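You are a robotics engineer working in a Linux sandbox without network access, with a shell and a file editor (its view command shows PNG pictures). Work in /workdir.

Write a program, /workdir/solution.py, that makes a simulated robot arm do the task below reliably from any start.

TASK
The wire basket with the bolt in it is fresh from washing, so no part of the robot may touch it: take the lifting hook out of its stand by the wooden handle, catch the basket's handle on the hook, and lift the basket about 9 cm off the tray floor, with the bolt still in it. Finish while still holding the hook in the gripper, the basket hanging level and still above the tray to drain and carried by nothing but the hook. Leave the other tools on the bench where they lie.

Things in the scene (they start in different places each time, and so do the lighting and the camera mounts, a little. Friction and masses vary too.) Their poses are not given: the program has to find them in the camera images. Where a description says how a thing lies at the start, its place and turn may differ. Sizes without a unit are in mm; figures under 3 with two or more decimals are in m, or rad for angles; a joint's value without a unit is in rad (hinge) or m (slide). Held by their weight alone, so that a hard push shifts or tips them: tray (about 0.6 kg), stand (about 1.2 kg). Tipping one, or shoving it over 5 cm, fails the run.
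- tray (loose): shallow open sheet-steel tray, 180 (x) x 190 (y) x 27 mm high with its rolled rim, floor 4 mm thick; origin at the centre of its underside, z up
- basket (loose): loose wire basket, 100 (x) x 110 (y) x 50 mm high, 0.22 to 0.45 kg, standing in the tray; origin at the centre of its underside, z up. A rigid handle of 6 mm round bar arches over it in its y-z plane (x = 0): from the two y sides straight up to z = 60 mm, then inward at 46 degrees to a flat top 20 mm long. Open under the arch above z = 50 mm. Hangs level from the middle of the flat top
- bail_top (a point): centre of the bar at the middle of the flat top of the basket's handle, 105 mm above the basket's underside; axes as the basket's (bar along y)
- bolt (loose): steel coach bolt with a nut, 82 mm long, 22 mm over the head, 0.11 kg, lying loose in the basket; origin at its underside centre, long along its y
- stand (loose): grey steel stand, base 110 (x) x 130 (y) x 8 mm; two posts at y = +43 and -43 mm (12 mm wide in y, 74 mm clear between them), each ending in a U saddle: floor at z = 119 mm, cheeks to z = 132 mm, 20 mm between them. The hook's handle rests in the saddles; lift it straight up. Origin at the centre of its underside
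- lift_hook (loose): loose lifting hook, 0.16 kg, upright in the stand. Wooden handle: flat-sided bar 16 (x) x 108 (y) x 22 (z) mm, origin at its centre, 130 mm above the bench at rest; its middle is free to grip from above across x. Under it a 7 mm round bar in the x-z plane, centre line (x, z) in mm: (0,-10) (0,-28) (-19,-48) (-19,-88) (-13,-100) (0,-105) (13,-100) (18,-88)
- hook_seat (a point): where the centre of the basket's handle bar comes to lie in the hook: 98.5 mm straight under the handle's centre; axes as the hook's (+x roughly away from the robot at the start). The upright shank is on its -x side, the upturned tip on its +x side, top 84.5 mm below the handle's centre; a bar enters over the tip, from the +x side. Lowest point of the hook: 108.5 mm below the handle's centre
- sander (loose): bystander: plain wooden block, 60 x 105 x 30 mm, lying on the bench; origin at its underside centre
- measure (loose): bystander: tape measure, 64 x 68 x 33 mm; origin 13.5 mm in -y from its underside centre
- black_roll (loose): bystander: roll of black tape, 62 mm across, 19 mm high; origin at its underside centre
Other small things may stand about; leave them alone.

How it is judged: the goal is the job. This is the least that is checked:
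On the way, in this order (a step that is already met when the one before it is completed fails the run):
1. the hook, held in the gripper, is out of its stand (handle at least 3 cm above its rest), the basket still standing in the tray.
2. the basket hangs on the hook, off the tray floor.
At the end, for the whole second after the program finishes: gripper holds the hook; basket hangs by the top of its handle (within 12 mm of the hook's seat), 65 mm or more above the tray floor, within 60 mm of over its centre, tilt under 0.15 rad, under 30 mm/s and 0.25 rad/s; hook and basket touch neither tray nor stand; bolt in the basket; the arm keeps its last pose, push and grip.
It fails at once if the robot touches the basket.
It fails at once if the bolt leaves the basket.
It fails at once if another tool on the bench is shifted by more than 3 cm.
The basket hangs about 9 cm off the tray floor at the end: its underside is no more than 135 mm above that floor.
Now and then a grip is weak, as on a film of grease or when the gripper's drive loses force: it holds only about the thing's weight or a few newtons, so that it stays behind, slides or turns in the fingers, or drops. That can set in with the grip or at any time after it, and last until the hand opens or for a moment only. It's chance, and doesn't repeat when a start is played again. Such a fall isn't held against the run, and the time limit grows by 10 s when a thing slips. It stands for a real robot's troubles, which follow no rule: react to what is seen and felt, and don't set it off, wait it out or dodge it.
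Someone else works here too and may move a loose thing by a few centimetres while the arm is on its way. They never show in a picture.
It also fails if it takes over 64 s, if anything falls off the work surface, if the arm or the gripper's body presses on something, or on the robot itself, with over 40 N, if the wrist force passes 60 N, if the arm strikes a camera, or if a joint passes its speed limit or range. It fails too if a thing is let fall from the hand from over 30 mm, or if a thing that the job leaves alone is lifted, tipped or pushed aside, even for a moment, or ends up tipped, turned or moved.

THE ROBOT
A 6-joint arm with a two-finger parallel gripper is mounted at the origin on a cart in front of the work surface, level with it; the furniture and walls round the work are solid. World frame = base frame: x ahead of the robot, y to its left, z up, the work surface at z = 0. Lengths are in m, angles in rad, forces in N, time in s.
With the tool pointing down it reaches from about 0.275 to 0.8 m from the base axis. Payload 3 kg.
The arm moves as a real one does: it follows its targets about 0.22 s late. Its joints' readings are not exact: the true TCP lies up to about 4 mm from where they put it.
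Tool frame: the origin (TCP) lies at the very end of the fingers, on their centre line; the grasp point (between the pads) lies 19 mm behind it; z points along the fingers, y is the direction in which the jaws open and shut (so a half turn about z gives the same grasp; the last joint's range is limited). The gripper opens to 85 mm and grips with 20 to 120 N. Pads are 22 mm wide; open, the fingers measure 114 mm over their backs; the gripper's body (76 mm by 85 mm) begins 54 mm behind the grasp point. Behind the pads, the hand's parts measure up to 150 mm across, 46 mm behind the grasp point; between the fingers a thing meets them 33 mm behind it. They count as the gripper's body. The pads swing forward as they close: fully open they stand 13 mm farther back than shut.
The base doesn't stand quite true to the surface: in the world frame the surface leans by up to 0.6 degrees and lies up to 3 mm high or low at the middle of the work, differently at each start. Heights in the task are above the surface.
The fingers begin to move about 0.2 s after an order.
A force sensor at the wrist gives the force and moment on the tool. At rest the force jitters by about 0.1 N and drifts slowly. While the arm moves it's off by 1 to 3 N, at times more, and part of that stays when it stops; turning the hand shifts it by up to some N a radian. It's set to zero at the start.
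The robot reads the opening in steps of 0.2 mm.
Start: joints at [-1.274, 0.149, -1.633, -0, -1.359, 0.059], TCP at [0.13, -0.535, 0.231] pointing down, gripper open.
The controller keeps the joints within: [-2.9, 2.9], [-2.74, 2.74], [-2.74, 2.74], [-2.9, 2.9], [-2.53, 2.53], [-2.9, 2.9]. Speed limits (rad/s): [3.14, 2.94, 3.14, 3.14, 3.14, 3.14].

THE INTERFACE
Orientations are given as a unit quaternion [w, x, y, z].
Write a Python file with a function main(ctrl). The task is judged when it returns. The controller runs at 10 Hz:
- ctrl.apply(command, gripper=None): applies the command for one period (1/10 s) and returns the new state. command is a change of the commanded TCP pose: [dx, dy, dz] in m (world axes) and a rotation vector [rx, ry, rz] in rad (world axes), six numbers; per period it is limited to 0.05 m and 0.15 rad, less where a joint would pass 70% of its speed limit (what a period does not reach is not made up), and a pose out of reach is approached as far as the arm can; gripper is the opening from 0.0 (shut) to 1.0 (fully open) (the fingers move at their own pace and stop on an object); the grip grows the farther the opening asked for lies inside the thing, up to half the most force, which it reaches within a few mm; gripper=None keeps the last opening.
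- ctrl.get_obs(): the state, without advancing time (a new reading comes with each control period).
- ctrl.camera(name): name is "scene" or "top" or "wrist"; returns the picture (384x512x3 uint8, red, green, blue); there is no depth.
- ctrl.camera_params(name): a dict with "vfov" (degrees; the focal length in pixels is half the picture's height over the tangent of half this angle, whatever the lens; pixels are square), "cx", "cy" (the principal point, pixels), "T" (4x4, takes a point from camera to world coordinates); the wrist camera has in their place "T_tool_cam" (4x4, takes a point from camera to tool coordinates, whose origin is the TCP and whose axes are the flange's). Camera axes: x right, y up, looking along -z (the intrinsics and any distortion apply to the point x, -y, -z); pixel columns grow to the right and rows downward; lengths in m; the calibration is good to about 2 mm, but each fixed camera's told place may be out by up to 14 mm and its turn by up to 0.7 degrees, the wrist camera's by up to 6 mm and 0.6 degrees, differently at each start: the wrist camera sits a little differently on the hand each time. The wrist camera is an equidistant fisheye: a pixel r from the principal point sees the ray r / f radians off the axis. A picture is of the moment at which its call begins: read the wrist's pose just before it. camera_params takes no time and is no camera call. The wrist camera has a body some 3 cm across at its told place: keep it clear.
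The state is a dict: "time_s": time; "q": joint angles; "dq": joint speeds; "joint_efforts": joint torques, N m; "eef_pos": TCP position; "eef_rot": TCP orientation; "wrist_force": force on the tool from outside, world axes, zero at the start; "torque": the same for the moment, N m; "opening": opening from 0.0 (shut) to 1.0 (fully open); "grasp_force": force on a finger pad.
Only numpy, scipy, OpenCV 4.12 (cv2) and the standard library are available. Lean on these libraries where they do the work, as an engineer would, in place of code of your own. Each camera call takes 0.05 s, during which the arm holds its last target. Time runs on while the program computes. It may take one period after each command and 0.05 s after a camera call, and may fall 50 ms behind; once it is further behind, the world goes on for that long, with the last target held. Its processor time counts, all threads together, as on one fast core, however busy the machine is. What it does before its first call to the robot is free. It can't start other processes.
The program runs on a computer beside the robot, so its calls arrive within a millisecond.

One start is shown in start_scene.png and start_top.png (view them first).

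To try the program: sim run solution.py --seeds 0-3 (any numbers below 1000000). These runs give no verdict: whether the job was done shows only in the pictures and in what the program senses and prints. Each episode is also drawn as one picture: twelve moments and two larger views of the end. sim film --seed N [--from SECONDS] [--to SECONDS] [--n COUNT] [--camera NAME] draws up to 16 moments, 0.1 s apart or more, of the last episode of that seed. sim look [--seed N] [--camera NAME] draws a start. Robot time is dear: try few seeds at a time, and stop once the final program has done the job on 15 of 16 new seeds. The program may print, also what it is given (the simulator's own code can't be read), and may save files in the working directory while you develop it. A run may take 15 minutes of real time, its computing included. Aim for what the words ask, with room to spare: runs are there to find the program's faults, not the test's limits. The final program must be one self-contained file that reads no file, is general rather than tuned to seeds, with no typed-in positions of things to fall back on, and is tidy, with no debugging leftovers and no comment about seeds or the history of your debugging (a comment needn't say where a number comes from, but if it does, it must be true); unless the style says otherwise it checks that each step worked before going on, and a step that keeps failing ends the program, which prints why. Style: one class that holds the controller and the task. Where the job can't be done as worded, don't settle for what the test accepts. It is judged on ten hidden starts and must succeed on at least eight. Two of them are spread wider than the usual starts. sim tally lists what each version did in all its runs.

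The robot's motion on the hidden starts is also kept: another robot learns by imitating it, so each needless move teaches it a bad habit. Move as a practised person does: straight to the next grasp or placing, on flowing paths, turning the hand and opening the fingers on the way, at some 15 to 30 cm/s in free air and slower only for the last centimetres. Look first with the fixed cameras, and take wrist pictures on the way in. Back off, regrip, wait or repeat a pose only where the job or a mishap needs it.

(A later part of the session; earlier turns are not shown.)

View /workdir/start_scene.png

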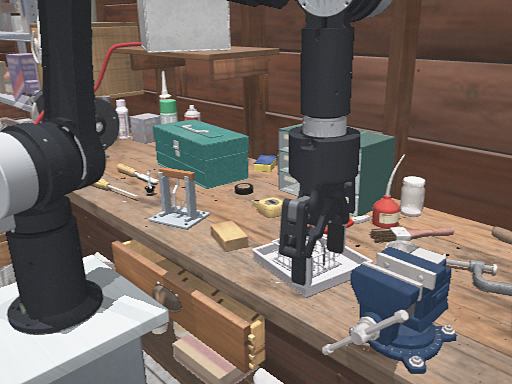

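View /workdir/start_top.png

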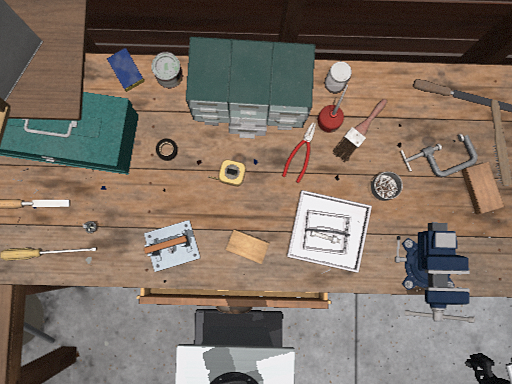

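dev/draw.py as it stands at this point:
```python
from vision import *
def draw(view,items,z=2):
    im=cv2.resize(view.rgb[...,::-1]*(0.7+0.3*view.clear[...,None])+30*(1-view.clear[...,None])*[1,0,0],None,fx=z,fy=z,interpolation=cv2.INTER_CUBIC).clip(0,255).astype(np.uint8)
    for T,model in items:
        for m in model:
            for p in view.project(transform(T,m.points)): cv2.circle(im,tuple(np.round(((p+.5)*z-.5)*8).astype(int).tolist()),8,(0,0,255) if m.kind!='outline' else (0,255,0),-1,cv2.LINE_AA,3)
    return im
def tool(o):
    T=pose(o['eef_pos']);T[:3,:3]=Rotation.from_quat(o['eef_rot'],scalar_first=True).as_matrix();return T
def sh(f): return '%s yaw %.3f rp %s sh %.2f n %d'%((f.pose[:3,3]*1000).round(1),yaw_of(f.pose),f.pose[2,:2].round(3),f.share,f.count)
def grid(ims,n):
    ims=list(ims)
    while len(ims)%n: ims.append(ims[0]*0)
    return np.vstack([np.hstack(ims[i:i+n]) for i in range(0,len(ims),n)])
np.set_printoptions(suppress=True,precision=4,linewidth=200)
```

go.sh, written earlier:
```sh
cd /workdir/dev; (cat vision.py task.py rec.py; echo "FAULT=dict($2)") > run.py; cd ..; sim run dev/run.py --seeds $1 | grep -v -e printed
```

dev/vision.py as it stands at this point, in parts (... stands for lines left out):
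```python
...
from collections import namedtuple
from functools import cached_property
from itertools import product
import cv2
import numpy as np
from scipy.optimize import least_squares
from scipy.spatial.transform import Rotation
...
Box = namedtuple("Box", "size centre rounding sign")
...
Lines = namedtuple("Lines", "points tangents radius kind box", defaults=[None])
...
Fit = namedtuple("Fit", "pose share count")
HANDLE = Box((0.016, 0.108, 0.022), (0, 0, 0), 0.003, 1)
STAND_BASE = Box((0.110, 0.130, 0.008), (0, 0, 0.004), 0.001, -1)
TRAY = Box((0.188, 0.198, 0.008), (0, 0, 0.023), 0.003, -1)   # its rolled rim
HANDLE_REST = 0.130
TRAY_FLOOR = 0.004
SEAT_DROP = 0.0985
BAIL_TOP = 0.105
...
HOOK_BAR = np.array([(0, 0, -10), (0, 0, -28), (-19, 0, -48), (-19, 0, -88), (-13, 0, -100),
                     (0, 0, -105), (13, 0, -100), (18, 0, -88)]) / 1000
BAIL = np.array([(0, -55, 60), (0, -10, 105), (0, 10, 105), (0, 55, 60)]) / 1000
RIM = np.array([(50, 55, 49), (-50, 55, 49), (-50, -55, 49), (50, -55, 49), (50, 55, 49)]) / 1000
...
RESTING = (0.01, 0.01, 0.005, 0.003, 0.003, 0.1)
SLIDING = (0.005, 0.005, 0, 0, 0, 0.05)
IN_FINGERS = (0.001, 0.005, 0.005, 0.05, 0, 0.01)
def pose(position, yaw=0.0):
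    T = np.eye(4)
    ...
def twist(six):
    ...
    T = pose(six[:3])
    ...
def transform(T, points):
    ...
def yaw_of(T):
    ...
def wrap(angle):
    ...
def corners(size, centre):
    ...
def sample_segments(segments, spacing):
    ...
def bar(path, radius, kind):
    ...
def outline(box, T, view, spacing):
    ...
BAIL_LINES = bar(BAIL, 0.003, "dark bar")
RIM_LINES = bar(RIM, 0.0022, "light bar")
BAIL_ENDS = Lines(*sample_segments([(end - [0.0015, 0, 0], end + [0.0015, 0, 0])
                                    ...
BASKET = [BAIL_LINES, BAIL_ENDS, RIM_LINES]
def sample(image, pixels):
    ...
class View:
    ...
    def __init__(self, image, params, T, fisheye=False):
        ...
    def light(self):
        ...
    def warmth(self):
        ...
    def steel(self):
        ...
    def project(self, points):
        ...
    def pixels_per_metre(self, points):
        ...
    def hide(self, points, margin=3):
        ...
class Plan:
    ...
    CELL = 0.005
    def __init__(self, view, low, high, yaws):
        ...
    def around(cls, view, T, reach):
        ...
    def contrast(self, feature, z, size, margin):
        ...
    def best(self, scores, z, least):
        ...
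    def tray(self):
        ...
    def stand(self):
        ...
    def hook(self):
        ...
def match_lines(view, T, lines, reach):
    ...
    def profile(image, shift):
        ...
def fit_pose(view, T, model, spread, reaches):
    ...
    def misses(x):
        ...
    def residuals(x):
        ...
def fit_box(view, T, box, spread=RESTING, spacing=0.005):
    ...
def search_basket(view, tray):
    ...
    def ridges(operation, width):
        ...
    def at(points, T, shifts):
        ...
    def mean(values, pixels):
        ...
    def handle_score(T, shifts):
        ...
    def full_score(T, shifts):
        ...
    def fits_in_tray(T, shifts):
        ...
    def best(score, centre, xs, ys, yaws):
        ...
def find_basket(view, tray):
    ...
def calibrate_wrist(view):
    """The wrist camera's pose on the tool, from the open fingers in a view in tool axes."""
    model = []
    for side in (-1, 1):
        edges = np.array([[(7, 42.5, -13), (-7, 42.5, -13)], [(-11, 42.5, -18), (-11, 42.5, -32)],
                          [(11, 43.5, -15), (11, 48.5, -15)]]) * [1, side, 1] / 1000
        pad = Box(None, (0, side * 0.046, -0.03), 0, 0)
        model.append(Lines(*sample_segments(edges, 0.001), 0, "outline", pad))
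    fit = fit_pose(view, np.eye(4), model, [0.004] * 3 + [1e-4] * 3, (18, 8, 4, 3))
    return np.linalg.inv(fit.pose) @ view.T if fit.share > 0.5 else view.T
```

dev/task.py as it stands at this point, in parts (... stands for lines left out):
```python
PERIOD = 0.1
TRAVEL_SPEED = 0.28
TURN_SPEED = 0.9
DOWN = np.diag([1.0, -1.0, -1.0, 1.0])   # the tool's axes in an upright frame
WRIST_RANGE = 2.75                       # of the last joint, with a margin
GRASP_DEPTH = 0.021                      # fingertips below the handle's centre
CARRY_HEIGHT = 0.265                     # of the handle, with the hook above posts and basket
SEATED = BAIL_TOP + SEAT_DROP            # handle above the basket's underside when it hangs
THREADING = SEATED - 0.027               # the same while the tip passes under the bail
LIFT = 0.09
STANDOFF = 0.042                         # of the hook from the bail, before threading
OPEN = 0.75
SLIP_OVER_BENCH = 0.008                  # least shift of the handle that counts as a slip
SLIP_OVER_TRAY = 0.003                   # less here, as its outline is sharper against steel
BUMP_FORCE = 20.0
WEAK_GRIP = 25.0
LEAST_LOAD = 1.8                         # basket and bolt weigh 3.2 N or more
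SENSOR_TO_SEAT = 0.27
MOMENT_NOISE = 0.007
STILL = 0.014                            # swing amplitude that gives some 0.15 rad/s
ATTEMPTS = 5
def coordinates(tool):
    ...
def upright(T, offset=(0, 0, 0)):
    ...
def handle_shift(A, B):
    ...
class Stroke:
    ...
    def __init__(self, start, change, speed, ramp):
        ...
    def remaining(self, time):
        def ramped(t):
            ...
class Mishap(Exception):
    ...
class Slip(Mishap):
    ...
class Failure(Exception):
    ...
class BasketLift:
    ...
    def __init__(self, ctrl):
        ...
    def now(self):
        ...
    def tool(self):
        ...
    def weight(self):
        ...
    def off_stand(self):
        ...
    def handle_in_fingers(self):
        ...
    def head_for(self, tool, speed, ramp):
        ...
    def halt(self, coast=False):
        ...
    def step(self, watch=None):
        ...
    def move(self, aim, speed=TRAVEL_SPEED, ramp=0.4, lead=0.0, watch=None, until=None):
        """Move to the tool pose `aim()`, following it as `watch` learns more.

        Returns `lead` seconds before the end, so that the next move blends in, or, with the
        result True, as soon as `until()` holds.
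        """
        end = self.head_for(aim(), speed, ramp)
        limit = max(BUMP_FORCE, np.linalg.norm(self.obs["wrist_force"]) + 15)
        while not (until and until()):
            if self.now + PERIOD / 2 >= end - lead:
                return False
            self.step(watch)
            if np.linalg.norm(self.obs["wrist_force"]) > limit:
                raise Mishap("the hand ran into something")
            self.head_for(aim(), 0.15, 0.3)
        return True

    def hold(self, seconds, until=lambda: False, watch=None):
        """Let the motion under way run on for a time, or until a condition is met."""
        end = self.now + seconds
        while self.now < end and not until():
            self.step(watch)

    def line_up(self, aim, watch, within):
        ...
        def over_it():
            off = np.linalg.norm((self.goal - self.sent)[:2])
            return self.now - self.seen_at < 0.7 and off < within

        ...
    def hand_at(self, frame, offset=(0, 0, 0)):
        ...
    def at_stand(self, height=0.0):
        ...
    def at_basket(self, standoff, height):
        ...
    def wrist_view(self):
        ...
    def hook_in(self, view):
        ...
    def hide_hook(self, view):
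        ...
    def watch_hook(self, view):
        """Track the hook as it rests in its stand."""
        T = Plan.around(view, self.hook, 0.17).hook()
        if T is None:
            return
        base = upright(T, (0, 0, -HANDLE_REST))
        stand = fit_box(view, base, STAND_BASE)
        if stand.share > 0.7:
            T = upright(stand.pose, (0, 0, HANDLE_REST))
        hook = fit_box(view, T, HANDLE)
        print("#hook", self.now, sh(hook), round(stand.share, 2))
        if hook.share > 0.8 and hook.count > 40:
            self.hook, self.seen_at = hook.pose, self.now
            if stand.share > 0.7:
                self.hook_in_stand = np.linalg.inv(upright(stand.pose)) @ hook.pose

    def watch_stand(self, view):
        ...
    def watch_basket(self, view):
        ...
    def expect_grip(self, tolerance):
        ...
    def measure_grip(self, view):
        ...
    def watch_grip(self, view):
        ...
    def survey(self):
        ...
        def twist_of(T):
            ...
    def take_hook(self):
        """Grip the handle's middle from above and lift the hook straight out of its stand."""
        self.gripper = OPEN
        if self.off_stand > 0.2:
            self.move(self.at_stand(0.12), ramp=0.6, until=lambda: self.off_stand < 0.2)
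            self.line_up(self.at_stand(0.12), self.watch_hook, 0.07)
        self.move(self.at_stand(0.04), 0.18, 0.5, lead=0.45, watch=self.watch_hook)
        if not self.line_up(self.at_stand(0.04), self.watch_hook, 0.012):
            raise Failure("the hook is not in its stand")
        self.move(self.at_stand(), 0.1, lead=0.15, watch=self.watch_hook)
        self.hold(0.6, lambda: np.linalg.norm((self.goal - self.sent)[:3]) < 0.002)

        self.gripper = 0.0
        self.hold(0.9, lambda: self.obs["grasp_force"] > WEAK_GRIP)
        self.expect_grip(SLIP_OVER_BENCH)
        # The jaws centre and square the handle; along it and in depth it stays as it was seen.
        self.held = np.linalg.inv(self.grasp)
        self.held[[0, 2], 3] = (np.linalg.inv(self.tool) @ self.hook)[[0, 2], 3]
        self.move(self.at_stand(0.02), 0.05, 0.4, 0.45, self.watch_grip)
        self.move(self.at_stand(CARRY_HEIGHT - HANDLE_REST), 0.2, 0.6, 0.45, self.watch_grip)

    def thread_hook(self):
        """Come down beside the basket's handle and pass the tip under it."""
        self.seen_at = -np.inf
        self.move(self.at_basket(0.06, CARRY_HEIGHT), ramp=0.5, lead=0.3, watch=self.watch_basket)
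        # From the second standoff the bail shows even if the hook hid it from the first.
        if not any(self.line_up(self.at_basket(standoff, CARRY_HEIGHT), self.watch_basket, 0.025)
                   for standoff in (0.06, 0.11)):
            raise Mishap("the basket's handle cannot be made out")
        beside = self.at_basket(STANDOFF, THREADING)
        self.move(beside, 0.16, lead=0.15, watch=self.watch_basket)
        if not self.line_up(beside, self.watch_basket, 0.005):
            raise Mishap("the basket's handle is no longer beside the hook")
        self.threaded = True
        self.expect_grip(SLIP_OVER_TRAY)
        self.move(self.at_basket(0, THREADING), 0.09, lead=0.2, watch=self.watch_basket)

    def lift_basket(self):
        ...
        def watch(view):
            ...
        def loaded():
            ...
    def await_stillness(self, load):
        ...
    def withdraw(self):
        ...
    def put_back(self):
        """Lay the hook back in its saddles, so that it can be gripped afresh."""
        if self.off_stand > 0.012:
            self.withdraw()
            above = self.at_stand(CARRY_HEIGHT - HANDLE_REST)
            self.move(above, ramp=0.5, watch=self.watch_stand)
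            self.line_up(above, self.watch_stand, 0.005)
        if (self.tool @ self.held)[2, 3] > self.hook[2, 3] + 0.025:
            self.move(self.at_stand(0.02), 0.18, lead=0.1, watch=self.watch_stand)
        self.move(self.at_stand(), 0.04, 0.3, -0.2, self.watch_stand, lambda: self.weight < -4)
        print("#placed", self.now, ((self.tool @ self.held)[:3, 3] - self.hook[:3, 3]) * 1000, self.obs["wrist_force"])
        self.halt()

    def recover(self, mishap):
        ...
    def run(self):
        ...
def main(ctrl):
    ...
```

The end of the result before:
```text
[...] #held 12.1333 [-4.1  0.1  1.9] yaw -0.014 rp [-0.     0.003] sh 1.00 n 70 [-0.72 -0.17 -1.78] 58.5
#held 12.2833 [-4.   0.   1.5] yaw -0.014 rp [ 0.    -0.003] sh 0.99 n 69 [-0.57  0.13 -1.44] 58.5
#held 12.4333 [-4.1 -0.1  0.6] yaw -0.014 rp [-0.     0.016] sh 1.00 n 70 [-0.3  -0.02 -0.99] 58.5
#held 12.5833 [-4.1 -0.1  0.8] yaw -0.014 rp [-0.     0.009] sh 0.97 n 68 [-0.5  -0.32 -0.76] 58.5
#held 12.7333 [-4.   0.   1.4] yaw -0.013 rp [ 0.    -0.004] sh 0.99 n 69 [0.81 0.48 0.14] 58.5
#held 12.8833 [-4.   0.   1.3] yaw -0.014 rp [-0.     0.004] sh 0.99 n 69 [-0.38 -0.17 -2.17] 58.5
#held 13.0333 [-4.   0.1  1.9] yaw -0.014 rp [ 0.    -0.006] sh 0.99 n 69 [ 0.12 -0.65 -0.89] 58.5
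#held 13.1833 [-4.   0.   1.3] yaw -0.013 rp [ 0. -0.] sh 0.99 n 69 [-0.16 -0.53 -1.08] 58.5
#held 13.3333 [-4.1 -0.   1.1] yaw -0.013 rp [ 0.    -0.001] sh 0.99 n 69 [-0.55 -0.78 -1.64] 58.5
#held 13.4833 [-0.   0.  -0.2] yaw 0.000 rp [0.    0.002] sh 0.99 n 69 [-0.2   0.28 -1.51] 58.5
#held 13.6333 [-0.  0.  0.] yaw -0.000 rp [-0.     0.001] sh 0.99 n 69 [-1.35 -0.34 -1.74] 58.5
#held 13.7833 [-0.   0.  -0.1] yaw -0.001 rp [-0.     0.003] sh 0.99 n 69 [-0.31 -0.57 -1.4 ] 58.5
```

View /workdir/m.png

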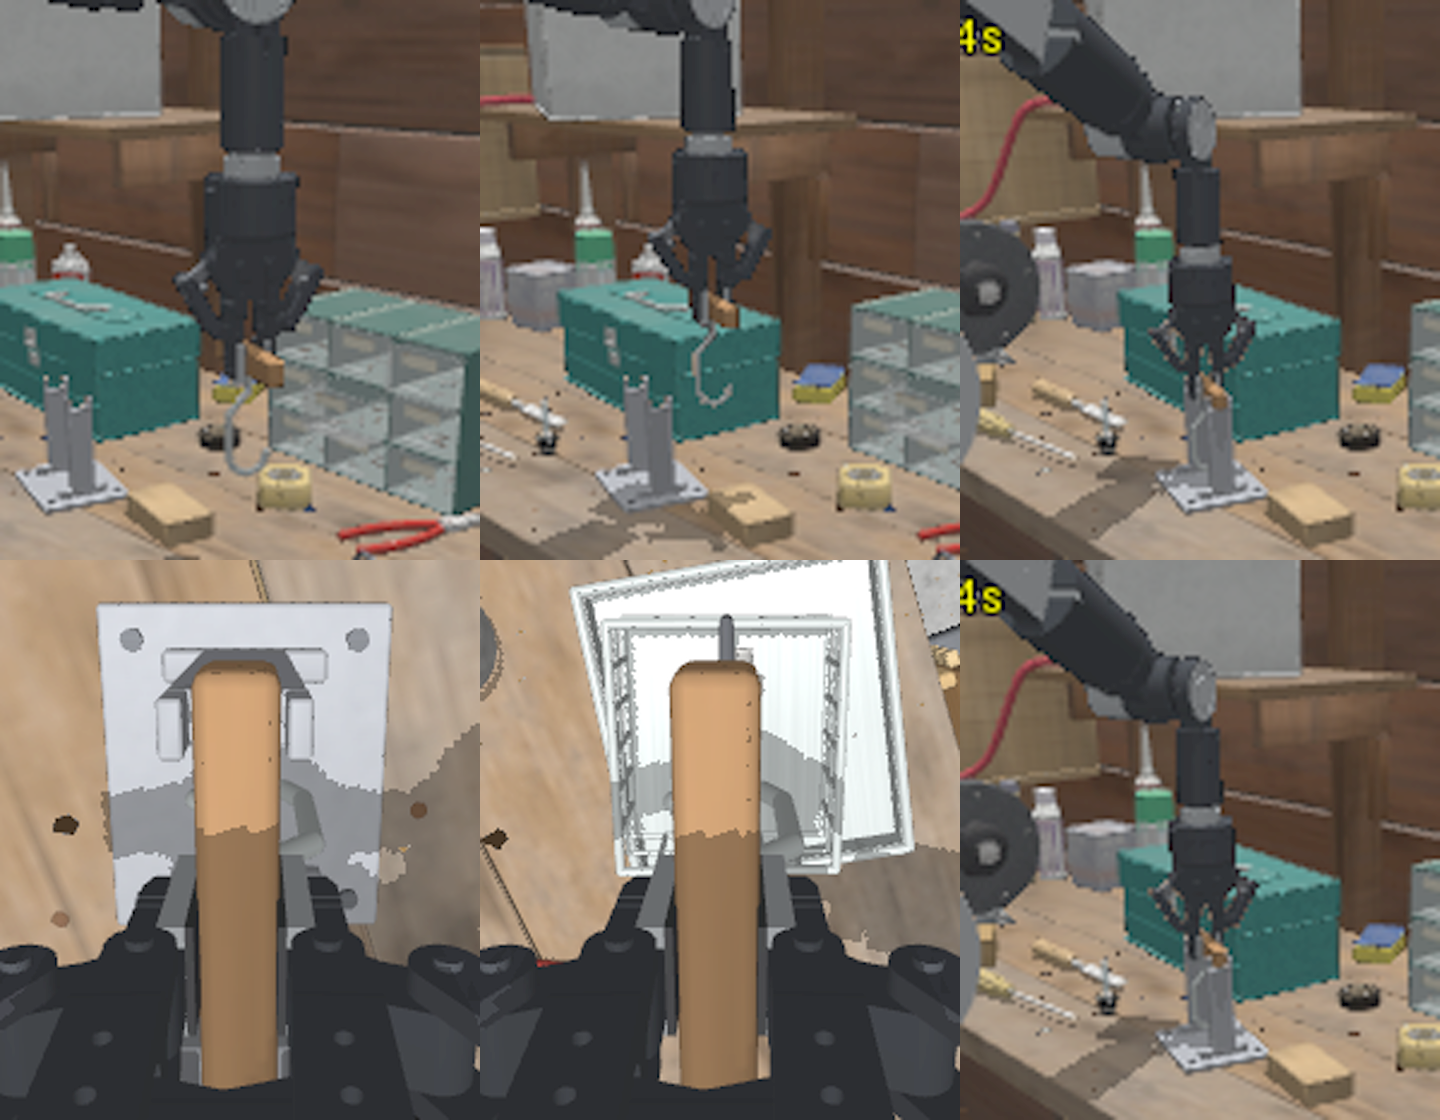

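```bash
cd /workdir/dev; cat > t6.py <<'E'
import glob,pickle,re
from draw import *
import vision
ims=[]
real=vision.fit_pose
def spy(v,T,m,*a):
    f=real(v,T,m,*a);spy.last=(f,m);return f
vision.fit_pose=spy
items=[]
for f in sorted(glob.glob('../data/r*.pkl')):
    try: P,log,cmds=pickle.load(open(f,'rb'))
    except Exception: continue
    i=log[0][2];items.append((f,i if i.ndim==3 else cv2.imdecode(i,1)))
W=P['wrist']
items+=[(l.split()[-1],cv2.imread(l.split()[-1])[...,::-1].copy()) for l in open('../looksw2.txt')]
for f,i in items:
    v=View(i,W,W['T_tool_cam'],True);vision.calibrate_wrist(v);fit,m=spy.last;print(f[-14:],sh(fit))
    ims.append((fit.share,draw(v,[(fit.pose,m)],2)[420:680,200:800]))
ims.sort(key=lambda a:a[0]);cv2.imwrite('../m.png',grid([i for _,i in ims[:6]],2))
E
for s in $(seq 20 39); do sim look --seed $s --camera wrist; done > ../looksw2.txt; python3 t6.py
```

View /workdir/m.png

```text
data/r0681.pkl [-2.2  2.  -2.7] yaw -0.000 rp [0. 0.] sh 0.83 n 55
data/r1140.pkl [ 1.5  0.2 -3.3] yaw -0.000 rp [0. 0.] sh 0.86 n 57
data/r1262.pkl [-0.2 -2.1 -1.7] yaw 0.000 rp [ 0. -0.] sh 0.85 n 56
data/r3064.pkl [-1.2 -4.  -1.6] yaw -0.000 rp [0. 0.] sh 0.83 n 55
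data/r4347.pkl [-2.3 -3.7  1.9] yaw -0.000 rp [0. 0.] sh 0.92 n 61
data/r4405.pkl [ 3.2 -0.4 -4.4] yaw -0.000 rp [0. 0.] sh 0.86 n 57
data/r4524.pkl [ 1.  -1.6 -2.1] yaw -0.000 rp [0. 0.] sh 0.89 n 59
data/r4602.pkl [-4.   1.   0.2] yaw -0.000 rp [0. 0.] sh 0.71 n 47
data/r5744.pkl [-4.4  1.8  1.2] yaw -0.000 rp [0. 0.] sh 0.80 n 53
data/r7304.pkl [-4.3 -0.   3.9] yaw -0.000 rp [0. 0.] sh 0.47 n 31
data/r7328.pkl [-1.3  1.4  1.8] yaw 0.000 rp [-0.  0.] sh 0.52 n 34
data/r7391.pkl [ 0.2  2.5 -2.3] yaw -0.000 rp [0. 0.] sh 0.82 n 54
data/r8507.pkl [-5.  -2.2  8.4] yaw -0.000 rp [-0. -0.] sh 0.58 n 38
data/r9367.pkl [ 0.9  1.9 -5.2] yaw -0.000 rp [0. 0.] sh 0.80 n 53
cs/look_25.png [ 1.4  0.3 -3. ] yaw -0.000 rp [0. 0.] sh 0.91 n 60
cs/look_26.png [ 3.1  0.1 -2.2] yaw 0.000 rp [ 0. -0.] sh 0.85 n 56
cs/look_27.png [-1.1  0.8  1.2] yaw -0.000 rp [0. 0.] sh 0.83 n 55
cs/look_28.png [-0.1  0.5 -5.4] yaw 0.000 rp [ 0. -0.] sh 0.80 n 53
cs/look_29.png [-9.1 -3.3  4.7] yaw -0.000 rp [-0.  0.] sh 0.36 n 24
cs/look_30.png [-1.6 -3.7 -1.5] yaw -0.000 rp [0. 0.] sh 0.89 n 59
cs/look_31.png [-3.3 -1.2 -2.2] yaw 0.000 rp [ 0. -0.] sh 0.74 n 49
cs/look_32.png [1.2 3.6 1.3] yaw -0.000 rp [0. 0.] sh 0.86 n 57
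cs/look_33.png [-5.5 -1.6  4.7] yaw -0.000 rp [-0.  0.] sh 0.41 n 27
cs/look_34.png [-2.2  0.7 -3.4] yaw -0.000 rp [0. 0.] sh 0.85 n 56
cs/look_35.png [-2.3  0.2  1.6] yaw -0.000 rp [0. 0.] sh 0.79 n 52
cs/look_36.png [ 3.4  4.4 -1.3] yaw -0.000 rp [0. 0.] sh 0.80 n 53
cs/look_37.png [ 1.7 -0.8 -3.2] yaw 0.000 rp [ 0. -0.] sh 0.76 n 50
cs/look_38.png [2.5 0.2 0.3] yaw -0.000 rp [0. 0.] sh 0.45 n 30
cs/look_39.png [-2.4 -2.4 -1.4] yaw 0.000 rp [ 0. -0.] sh 0.85 n 56
cs/look_40.png [-2.7  1.2  3. ] yaw -0.000 rp [0. 0.] sh 0.83 n 55
cs/look_41.png [0.8 2.2 2. ] yaw -0.000 rp [0. 0.] sh 0.73 n 48
cs/look_42.png [-0.6 -1.5  3. ] yaw 0.000 rp [ 0. -0.] sh 0.82 n 54
cs/look_43.png [-2.6  1.2 -2.5] yaw -0.000 rp [0. 0.] sh 0.79 n 52
cs/look_44.png [ 2.5  2.6 -0.8] yaw -0.000 rp [0. 0.] sh 0.73 n 48
```

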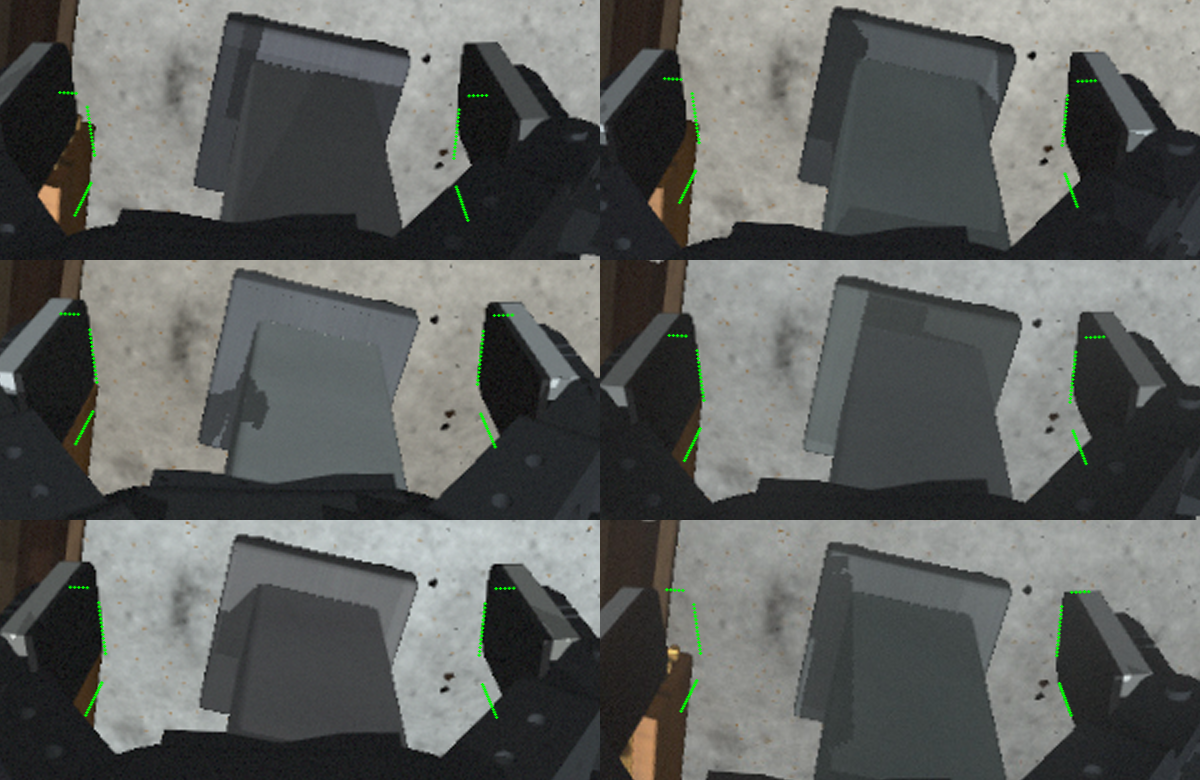

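```bash
cd /workdir/dev; cat > ed.py <<'E'
class Ed:
    def __init__(s,f): s.f=f;s.s=open(f).read()
    def rep(s,a,b):
        assert s.s.count(a)==1,(a,s.s.count(a)); s.s=s.s.replace(a,b)
    def between(s,a,b,new):
        i=s.s.index(a);j=s.s.index(b,i) if b else len(s.s);s.s=s.s[:i]+new+s.s[j:]
    def save(s): open(s.f,'w').write(s.s)
E
python3 - <<'E'
from ed import Ed
e=Ed('vision.py')
e.between("    fit = fit_pose(view, np.eye(4), model",None,'''    contrast = cv2.morphologyEx(cv2.blur(view.light, (3, 3)), cv2.MORPH_GRADIENT, np.ones((3, 3)))
    shifts = np.array(list(product(np.linspace(-0.007, 0.007, 15), repeat=3)))
    pixels = view.project(np.vstack([lines.points for lines in model]) + shifts[:, None])
    rough = pose(shifts[sample(np.minimum(contrast, 0.6), pixels).mean(1).argmax()])
    fit = fit_pose(view, rough, model, (0.002, 0.002, 0.002, 0, 0, 0), (3, 2))
    return np.linalg.inv(fit.pose) @ view.T if fit.share > 0.55 else view.T
''')
e.save()
e=Ed('task.py')
e.rep('''            self.step(watch)
            if np.linalg.norm(self.obs["wrist_force"]) > limit:
                raise Mishap("the hand ran into something")
''','''            if np.linalg.norm(self.obs["wrist_force"]) > BUMP_FORCE:
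                raise Mishap("the hand ran into something")
            self.step(watch)
''')
e.rep('''        limit = max(BUMP_FORCE, np.linalg.norm(self.obs["wrist_force"]) + 15)
''','''        limit = np.linalg.norm(self.obs["wrist_force"]) + BUMP_FORCE
''')
e.rep('''"wrist_force"]) > BUMP_FORCE:''','''"wrist_force"]) > limit:''')
e.rep('''            off = np.linalg.norm((self.goal - self.sent)[:2])
            return self.now - self.seen_at < 0.7 and off < within
''','''            off = np.linalg.norm((self.goal - self.sent)[:2])
            return self.now - self.seen_at < 0.7 and off < within
''')
e.rep('''            self.line_up(self.at_stand(0.12), self.watch_hook, 0.07)
''','''            self.hold(4, lambda: abs(self.goal[3] - self.sent[3]) < 0.5)
            self.line_up(self.at_stand(0.12), self.watch_hook, 0.07)
''')
e.rep('''        if (self.tool @ self.held)[2, 3] > self.hook[2, 3] + 0.025:''','''        self.expect_grip(SLIP_OVER_STEEL)
        if (self.tool @ self.held)[2, 3] > self.hook[2, 3] + 0.025:''')
e.rep("self.move(self.at_stand(), 0.04, 0.3, -0.2, self.watch_stand, lambda: self.weight < -4)","self.move(self.at_stand(0.002), 0.03, 0.4, -0.2, self.watch_stand, lambda: self.weight < -3)")
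e.s=e.s.replace("SLIP_OVER_TRAY = 0.003 ","SLIP_OVER_STEEL = 0.003").replace("SLIP_OVER_TRAY","SLIP_OVER_STEEL")
e.rep("hook.count > 40","hook.count > 42")
e.save()
E
python3 t6.py
```

View /workdir/m.png

```text
data/r0681.pkl [-2.   2.1 -3.2] yaw 0.000 rp [0. 0.] sh 0.82 n 54
data/r1140.pkl [ 1.6  0.3 -3.3] yaw 0.000 rp [0. 0.] sh 0.89 n 59
data/r1262.pkl [-0.1 -2.1 -1.6] yaw 0.000 rp [0. 0.] sh 0.85 n 56
data/r3064.pkl [-1.2 -4.  -1.6] yaw 0.000 rp [0. 0.] sh 0.83 n 55
data/r4347.pkl [-2.3 -3.7  2. ] yaw 0.000 rp [0. 0.] sh 0.91 n 60
data/r4405.pkl [ 3.2 -0.5 -4.4] yaw 0.000 rp [0. 0.] sh 0.86 n 57
data/r4524.pkl [ 1.  -1.5 -2. ] yaw 0.000 rp [0. 0.] sh 0.86 n 57
data/r4602.pkl [-3.9  0.9  0.2] yaw 0.000 rp [0. 0.] sh 0.79 n 52
data/r5744.pkl [-4.3  1.8  1.3] yaw 0.000 rp [0. 0.] sh 0.80 n 53
data/r7304.pkl [1.9 0.1 3.8] yaw 0.000 rp [0. 0.] sh 0.86 n 57
data/r7328.pkl [5.3 1.4 1.8] yaw 0.000 rp [0. 0.] sh 0.83 n 55
data/r7391.pkl [ 0.4  2.7 -2.8] yaw 0.000 rp [0. 0.] sh 0.71 n 47
data/r8507.pkl [ 2.1 -5.4 -4.3] yaw 0.000 rp [0. 0.] sh 0.82 n 54
data/r9367.pkl [ 1.   1.9 -5.2] yaw 0.000 rp [0. 0.] sh 0.83 n 55
cs/look_25.png [ 1.4  0.3 -3. ] yaw 0.000 rp [0. 0.] sh 0.91 n 60
cs/look_26.png [ 3.1  0.1 -2.2] yaw 0.000 rp [0. 0.] sh 0.85 n 56
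cs/look_27.png [-1.   0.8  1.2] yaw 0.000 rp [0. 0.] sh 0.88 n 58
cs/look_28.png [-0.   0.5 -5.4] yaw 0.000 rp [0. 0.] sh 0.83 n 55
cs/look_29.png [ 5.7 -4.5  1.3] yaw 0.000 rp [0. 0.] sh 0.82 n 54
cs/look_30.png [-1.7 -3.7 -1.5] yaw 0.000 rp [0. 0.] sh 0.91 n 60
cs/look_31.png [-3.3 -1.2 -2.2] yaw 0.000 rp [0. 0.] sh 0.82 n 54
cs/look_32.png [1.4 3.6 1.3] yaw 0.000 rp [0. 0.] sh 0.86 n 57
cs/look_33.png [ 3.7 -2.6  1.5] yaw 0.000 rp [0. 0.] sh 0.85 n 56
cs/look_34.png [-2.2  0.7 -3.5] yaw 0.000 rp [0. 0.] sh 0.89 n 59
cs/look_35.png [-2.3  0.2  1.6] yaw 0.000 rp [0. 0.] sh 0.82 n 54
cs/look_36.png [ 3.8  4.3 -1.2] yaw 0.000 rp [0. 0.] sh 0.79 n 52
cs/look_37.png [ 1.7 -0.8 -3.3] yaw 0.000 rp [0. 0.] sh 0.82 n 54
cs/look_38.png [6.7 0.1 0.4] yaw 0.000 rp [0. 0.] sh 0.85 n 56
cs/look_39.png [-2.4 -2.4 -1.4] yaw 0.000 rp [0. 0.] sh 0.85 n 56
cs/look_40.png [-2.9  1.1  3.3] yaw 0.000 rp [0. 0.] sh 0.86 n 57
cs/look_41.png [1.7 2.3 2. ] yaw 0.000 rp [0. 0.] sh 0.79 n 52
cs/look_42.png [-0.5 -1.5  3.1] yaw 0.000 rp [0. 0.] sh 0.83 n 55
cs/look_43.png [-1.9  1.1 -2.3] yaw 0.000 rp [0. 0.] sh 0.77 n 51
cs/look_44.png [ 3.3  2.7 -0.8] yaw 0.000 rp [0. 0.] sh 0.80 n 53
```

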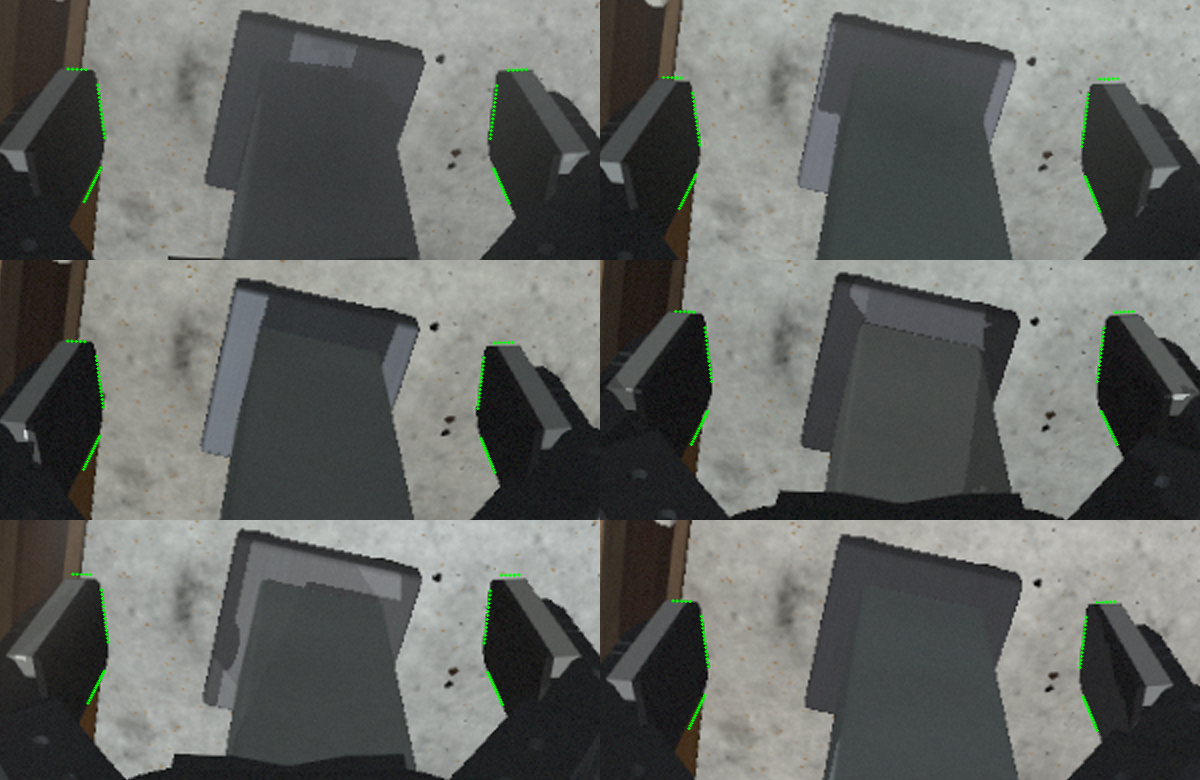

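```bash
cd /workdir/dev; sed -i 's/np.linspace(-0.007, 0.007, 15)/np.linspace(-0.008, 0.008, 17)/' vision.py; sed -i 's/hook.count > 42/hook.count > 36/' task.py
for s in $(seq 40 87); do sim look --seed $s --camera top; done > ../looks2.txt
cat > t7.py <<'E'
from draw import *
import pickle
P,log,cmds=pickle.load(open('../data/r1140.pkl','rb'));ims=[]
for l in open('../looks2.txt'):
    v=View(cv2.imread(l.split()[-1])[...,::-1].copy(),P['top'],P['top']['T'])
    p=Plan(v,(.2,-.52),(.8,.52),np.linspace(-.75,.75,13));sc=[];ob=p.best
    p.best=lambda s,z,m:(sc.append(round(float(s.max()),2)),ob(s,z,m))[1]
    h,t=p.hook(),p.tray()
    if h is None or t is None: print('FAIL',l,sc);continue
    b=search_basket(v,t);print(sc,round(yaw_of(h),2),round(yaw_of(t),2),round(yaw_of(b),2),end=' | ')
    ims.append(cv2.resize(draw(v,[(h,[outline(HANDLE,h,v,.005)]),(t,[outline(TRAY,t,v,.005)]),(b,[BAIL_LINES])])[250:610,200:830],None,fx=.5,fy=.5,interpolation=cv2.INTER_AREA))
cv2.imwrite('../m.png',grid(ims,6))
E
python3 t7.py; echo; sh go.sh 16 "open=15.7,at=4.5,hide=1" ; f=$(ls -t ../data/*.txt|head -1); grep -v -e '#   w' -e '#stand' $f | cut -c1-125 | sed -n '32,100p'
```

View /workdir/m.png

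```text
[0.51, 0.68, 0.49] -0.12 -0.3 -0.25 | [0.55, 0.72, 0.51] 0.12 0.18 0.08 | [0.51, 0.58, 0.49] 0.12 0.08 0.15 | [0.62, 0.84, 0.5] -0.12 0.21 0.11 | [0.64, 0.8, 0.48] -0.12 0.28 0.46 | [0.6, 0.76, 0.5] 0.12 0.19 0.29 | [0.49, 0.76, 0.5] 0.25 0.08 0.2 | [0.51, 0.7, 0.44] 0.25 -0.22 -0.22 | [0.62, 0.9, 0.52] 0.0 0.13 0.1 | [0.54, 0.65, 0.47] 0.38 0.03 -0.04 | [0.64, 0.83, 0.49] 0.0 0.26 0.18 | [0.62, 0.77, 0.5] 0.12 -0.2 -0.35 | [0.59, 0.75, 0.49] -0.38 -0.3 -0.45 | [0.55, 0.73, 0.47] 0.12 0.23 0.28 | [0.52, 0.71, 0.49] -0.38 0.03 -0.12 | [0.6, 0.76, 0.48] 0.38 -0.15 -0.35 | [0.59, 0.73, 0.47] -0.12 0.15 0.3 | [0.54, 0.75, 0.5] 0.12 -0.11 0.07 | [0.51, 0.64, 0.63] -0.25 -0.19 0.01 | [0.57, 0.79, 0.52] 0.38 -0.07 -0.24 | [0.61, 0.74, 0.52] 0.38 0.27 0.3 | [0.53, 0.65, 0.4] 0.38 0.13 0.16 | [0.62, 0.79, 0.51] 0.25 -0.14 -0.26 | [0.5, 0.71, 0.5] -0.12 -0.01 -0.14 | [0.56, 0.79, 0.52] 0.12 -0.12 -0.02 | [0.54, 0.67, 0.46] 0.0 -0.18 -0.08 | [0.6, 0.74, 0.5] 0.0 0.07 -0.08 | [0.66, 0.87, 0.5] -0.12 -0.14 -0.02 | [0.55, 0.57, 0.51] 0.0 0.04 0.21 | [0.53, 0.72, 0.49] 0.0 0.14 0.31 | [0.5, 0.58, 0.46] -0.38 0.25 0.1 | [0.45, 0.73, 0.5] -0.25 0.05 -0.02 | [0.56, 0.73, 0.53] -0.38 -0.25 -0.17 | [0.53, 0.74, 0.49] -0.25 0.28 0.25 | [0.56, 0.68, 0.47] 0.12 0.09 0.14 | [0.61, 0.77, 0.52] 0.38 0.09 -0.11 | [0.5, 0.6, 0.42] 0.38 0.12 0.04 | [0.6, 0.81, 0.49] -0.38 -0.11 -0.26 | [0.41, 0.48, 0.48] -0.12 0.18 0.25 | [0.57, 0.59, 0.51] -0.12 -0.31 -0.46 | [0.56, 0.68, 0.5] 0.25 0.05 0.1 | [0.53, 0.71, 0.51] -0.38 0.07 0.04 | [0.52, 0.8, 0.46] -0.12 0.27 0.42 | [0.5, 0.63, 0.47] -0.12 -0.13 -0.05 | [0.58, 0.72, 0.51] -0.25 0.2 0.17 | [0.57, 0.66, 0.45] -0.38 0.22 0.32 | [0.51, 0.64, 0.47] -0.38 -0.12 -0.19 | [0.66, 0.82, 0.49] 0.0 -0.03 -0.2 | 
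seed 16: ran (16.42 s, 0.23 s of it while the program computed)
  peaks (forces smoothed over 0.04 s; joint_speed as a share of its limit): {'wrist_N': 10.38, 'joint_speed': 0.3}
    /workdir/data/r2519 15.0 s: the basket hangs on the hook
seed 16 drawn, picture: /workdir/pics/film_25_16.png
1 run
#held 8.525 [-0.1 -0.   0.5] yaw -0.002 rp [ 0.    -0.003] sh 0.88 n 51 [-1.1  -0.36 -3.08] 58.7
#held 8.675 [-0.1  0.   0.7] yaw -0.002 rp [ 0.    -0.006] sh 0.90 n 52 [ 0.75  0.54 -1.94] 58.7
#held 8.825 [-0.1 -0.   0.8] yaw -0.002 rp [ 0.    -0.002] sh 0.91 n 53 [ 0.99 -0.71 -1.77] 58.7
#held 8.975 [-0.1 -0.   0.7] yaw -0.003 rp [ 0.    -0.005] sh 0.95 n 56 [ 0.13 -0.65 -3.05] 58.7
#held 9.125 [-0.1  0.   0.4] yaw -0.001 rp [ 0.    -0.005] sh 0.92 n 54 [ 0.06  1.77 -0.88] 58.7
#held 9.275 [-0.1  0.1  0.4] yaw -0.002 rp [ 0.    -0.006] sh 0.86 n 50 [-0.65 -1.24 -3.  ] 58.7
#held 9.425 [-0.   0.1  0.2] yaw -0.003 rp [ 0.    -0.005] sh 0.90 n 55 [-0.08  0.64 -1.63] 58.7
#held 9.575 [-0.   0.   0.4] yaw -0.003 rp [ 0.    -0.007] sh 0.88 n 53 [-0.15  0.16 -0.48] 58.7
#held 9.725 [-0.1  0.   0.4] yaw -0.002 rp [ 0.    -0.006] sh 0.92 n 56 [-1.41  0.51 -2.04] 58.0
#held 9.875 [-0.1  0.   0.2] yaw -0.001 rp [ 0.    -0.009] sh 0.92 n 54 [ 1.22 -1.01 -0.48] 58.0
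#held 10.025 [-0.1 -0.   0.5] yaw -0.002 rp [ 0.    -0.007] sh 0.88 n 53 [-0.16 -0.37 -1.83] 58.0
#held 10.175 [-0.1 -0.   0.5] yaw -0.002 rp [ 0.    -0.006] sh 0.89 n 54 [-0.41  0.07 -2.4 ] 58.0
#held 10.325 [-0.1 -0.   0.7] yaw -0.002 rp [ 0.    -0.003] sh 0.90 n 52 [-0.23 -0.4  -1.59] 58.0
#held 10.475 [-0.1 -0.   0.5] yaw -0.001 rp [ 0.    -0.008] sh 0.97 n 56 [-0.16  0.28 -1.38] 58.0
#held 10.625 [-0.1 -0.   0.6] yaw -0.001 rp [-0.  0.] sh 0.90 n 52 [-0.95 -0.41 -1.68] 58.0
#held 10.775 [-0.1  0.   0.3] yaw -0.001 rp [ 0.    -0.009] sh 0.90 n 52 [-0.59  0.52 -1.34] 58.0
#held 10.925 [-0.   0.   0.5] yaw -0.002 rp [ 0. -0.] sh 0.92 n 56 [-0.58  0.39 -0.97] 58.0
#held 11.075 [-0.   0.   0.3] yaw -0.002 rp [ 0.    -0.013] sh 0.93 n 55 [-0.31 -0.9  -1.82] 58.0
#held 11.225 [-0.1  0.   0.1] yaw -0.002 rp [ 0.    -0.013] sh 0.93 n 54 [-0.17  0.33 -1.54] 58.0
#held 11.375 [-0.1  0.   0.2] yaw -0.002 rp [ 0.    -0.009] sh 0.90 n 55 [-0.59  0.5  -2.15] 58.0
#held 11.525 [-0.1  0.   0.3] yaw -0.002 rp [ 0.    -0.007] sh 0.95 n 56 [ 0.24 -0.07 -2.04] 58.0
#held 11.675 [-0.1  0.1 -0.3] yaw -0.001 rp [ 0.    -0.019] sh 0.97 n 56 [-0.48 -0.29 -1.95] 58.0
#held 11.825 [-0.1  0.   0.4] yaw -0.003 rp [ 0.    -0.007] sh 0.90 n 55 [ 0.02 -0.17 -1.33] 58.0
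#held 11.975 [-0.1  0.   0.4] yaw -0.002 rp [ 0.    -0.011] sh 0.93 n 54 [-0.31  0.09 -1.88] 58.0
#held 12.125 [-0.1  0.   0.3] yaw -0.001 rp [ 0.    -0.013] sh 0.92 n 54 [-0.47  0.04 -1.52] 58.0
#held 12.275 [-0.1 -0.   0.7] yaw -0.002 rp [ 0.    -0.002] sh 0.92 n 56 [-0.42  0.11 -1.3 ] 58.0
#held 12.425 [-0.1  0.   0.3] yaw -0.002 rp [ 0.    -0.013] sh 0.88 n 53 [-0.57 -0.1  -1.45] 58.0
#held 12.575 [-0.1 -0.   0.4] yaw -0.002 rp [ 0.    -0.012] sh 0.92 n 55 [ 0.04 -0.15 -4.23] 58.0
#loaded 12.575 0.0004789011685855382
#held 12.725 [-0.  -0.   0.4] yaw -0.003 rp [ 0.    -0.012] sh 0.93 n 57 [-0.15 -0.21 -6.34] 58.0
#held 12.875 [-0.1 -0.1  0.9] yaw -0.002 rp [ 0.    -0.003] sh 0.92 n 54 [-0.59  0.14 -6.15] 58.0
#held 13.025 [-0.1  0.1  0.1] yaw -0.001 rp [ 0.    -0.013] sh 0.93 n 54 [-0.57 -0.33 -6.2 ] 58.0
#held 13.175 [-0.1 -0.   0.6] yaw -0.002 rp [ 0.    -0.008] sh 0.91 n 53 [-0.27 -0.29 -6.2 ] 58.0
#held 13.325 [-0.1  0.   0.2] yaw -0.001 rp [ 0.    -0.014] sh 0.93 n 57 [-0.56  0.08 -6.62] 58.0
#held 13.475 [-0.1  0.   0.3] yaw -0.001 rp [ 0.   -0.01] sh 0.93 n 57 [-0.07  0.08 -6.51] 58.0
#held 13.625 [-0.   0.   0.2] yaw -0.003 rp [ 0.   -0.01] sh 0.95 n 55 [-1.2  -0.84 -6.63] 58.0
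#held 13.775 [-0.1 -0.   0.6] yaw -0.002 rp [ 0.    -0.006] sh 0.89 n 54 [ 0.43 -0.06 -5.7 ] 58.0
#held 13.925 [-0.1 -0.   0.7] yaw -0.001 rp [ 0.    -0.002] sh 0.95 n 55 [ 0.32 -0.84 -5.26] 58.0
#held 14.075 [-0.1  0.   0.4] yaw -0.002 rp [ 0.    -0.011] sh 0.84 n 51 [-0.32 -0.11 -5.54] 58.0
#held 14.225 [-0.   0.   0.3] yaw -0.003 rp [ 0.   -0.01] sh 0.90 n 53 [ 0.36  0.2  -5.65] 58.0
#held 14.375 [-0.   0.1  0. ] yaw -0.003 rp [ 0.    -0.016] sh 0.84 n 51 [-0.2   0.13 -6.15] 58.0
#held 14.525 [-0.   0.1  0. ] yaw -0.003 rp [ 0.    -0.017] sh 0.89 n 54 [-0.57  0.22 -6.34] 58.0
#held 14.675 [-0.   0.   0.3] yaw -0.003 rp [ 0.   -0.01] sh 0.88 n 51 [-0.34  0.08 -6.23] 58.0
#held 14.825 [-0.1  0.   0.4] yaw -0.002 rp [ 0.    -0.012] sh 0.87 n 53 [-0.14  0.1  -6.3 ] 58.0
#held 14.975 [-0.1  0.   0.2] yaw -0.002 rp [ 0.    -0.013] sh 0.90 n 52 [-0.3  -0.31 -5.95] 58.0
#swing 0.008919770200447655 load 3.7 n 5
15.0 s: the basket hangs on the hook
```

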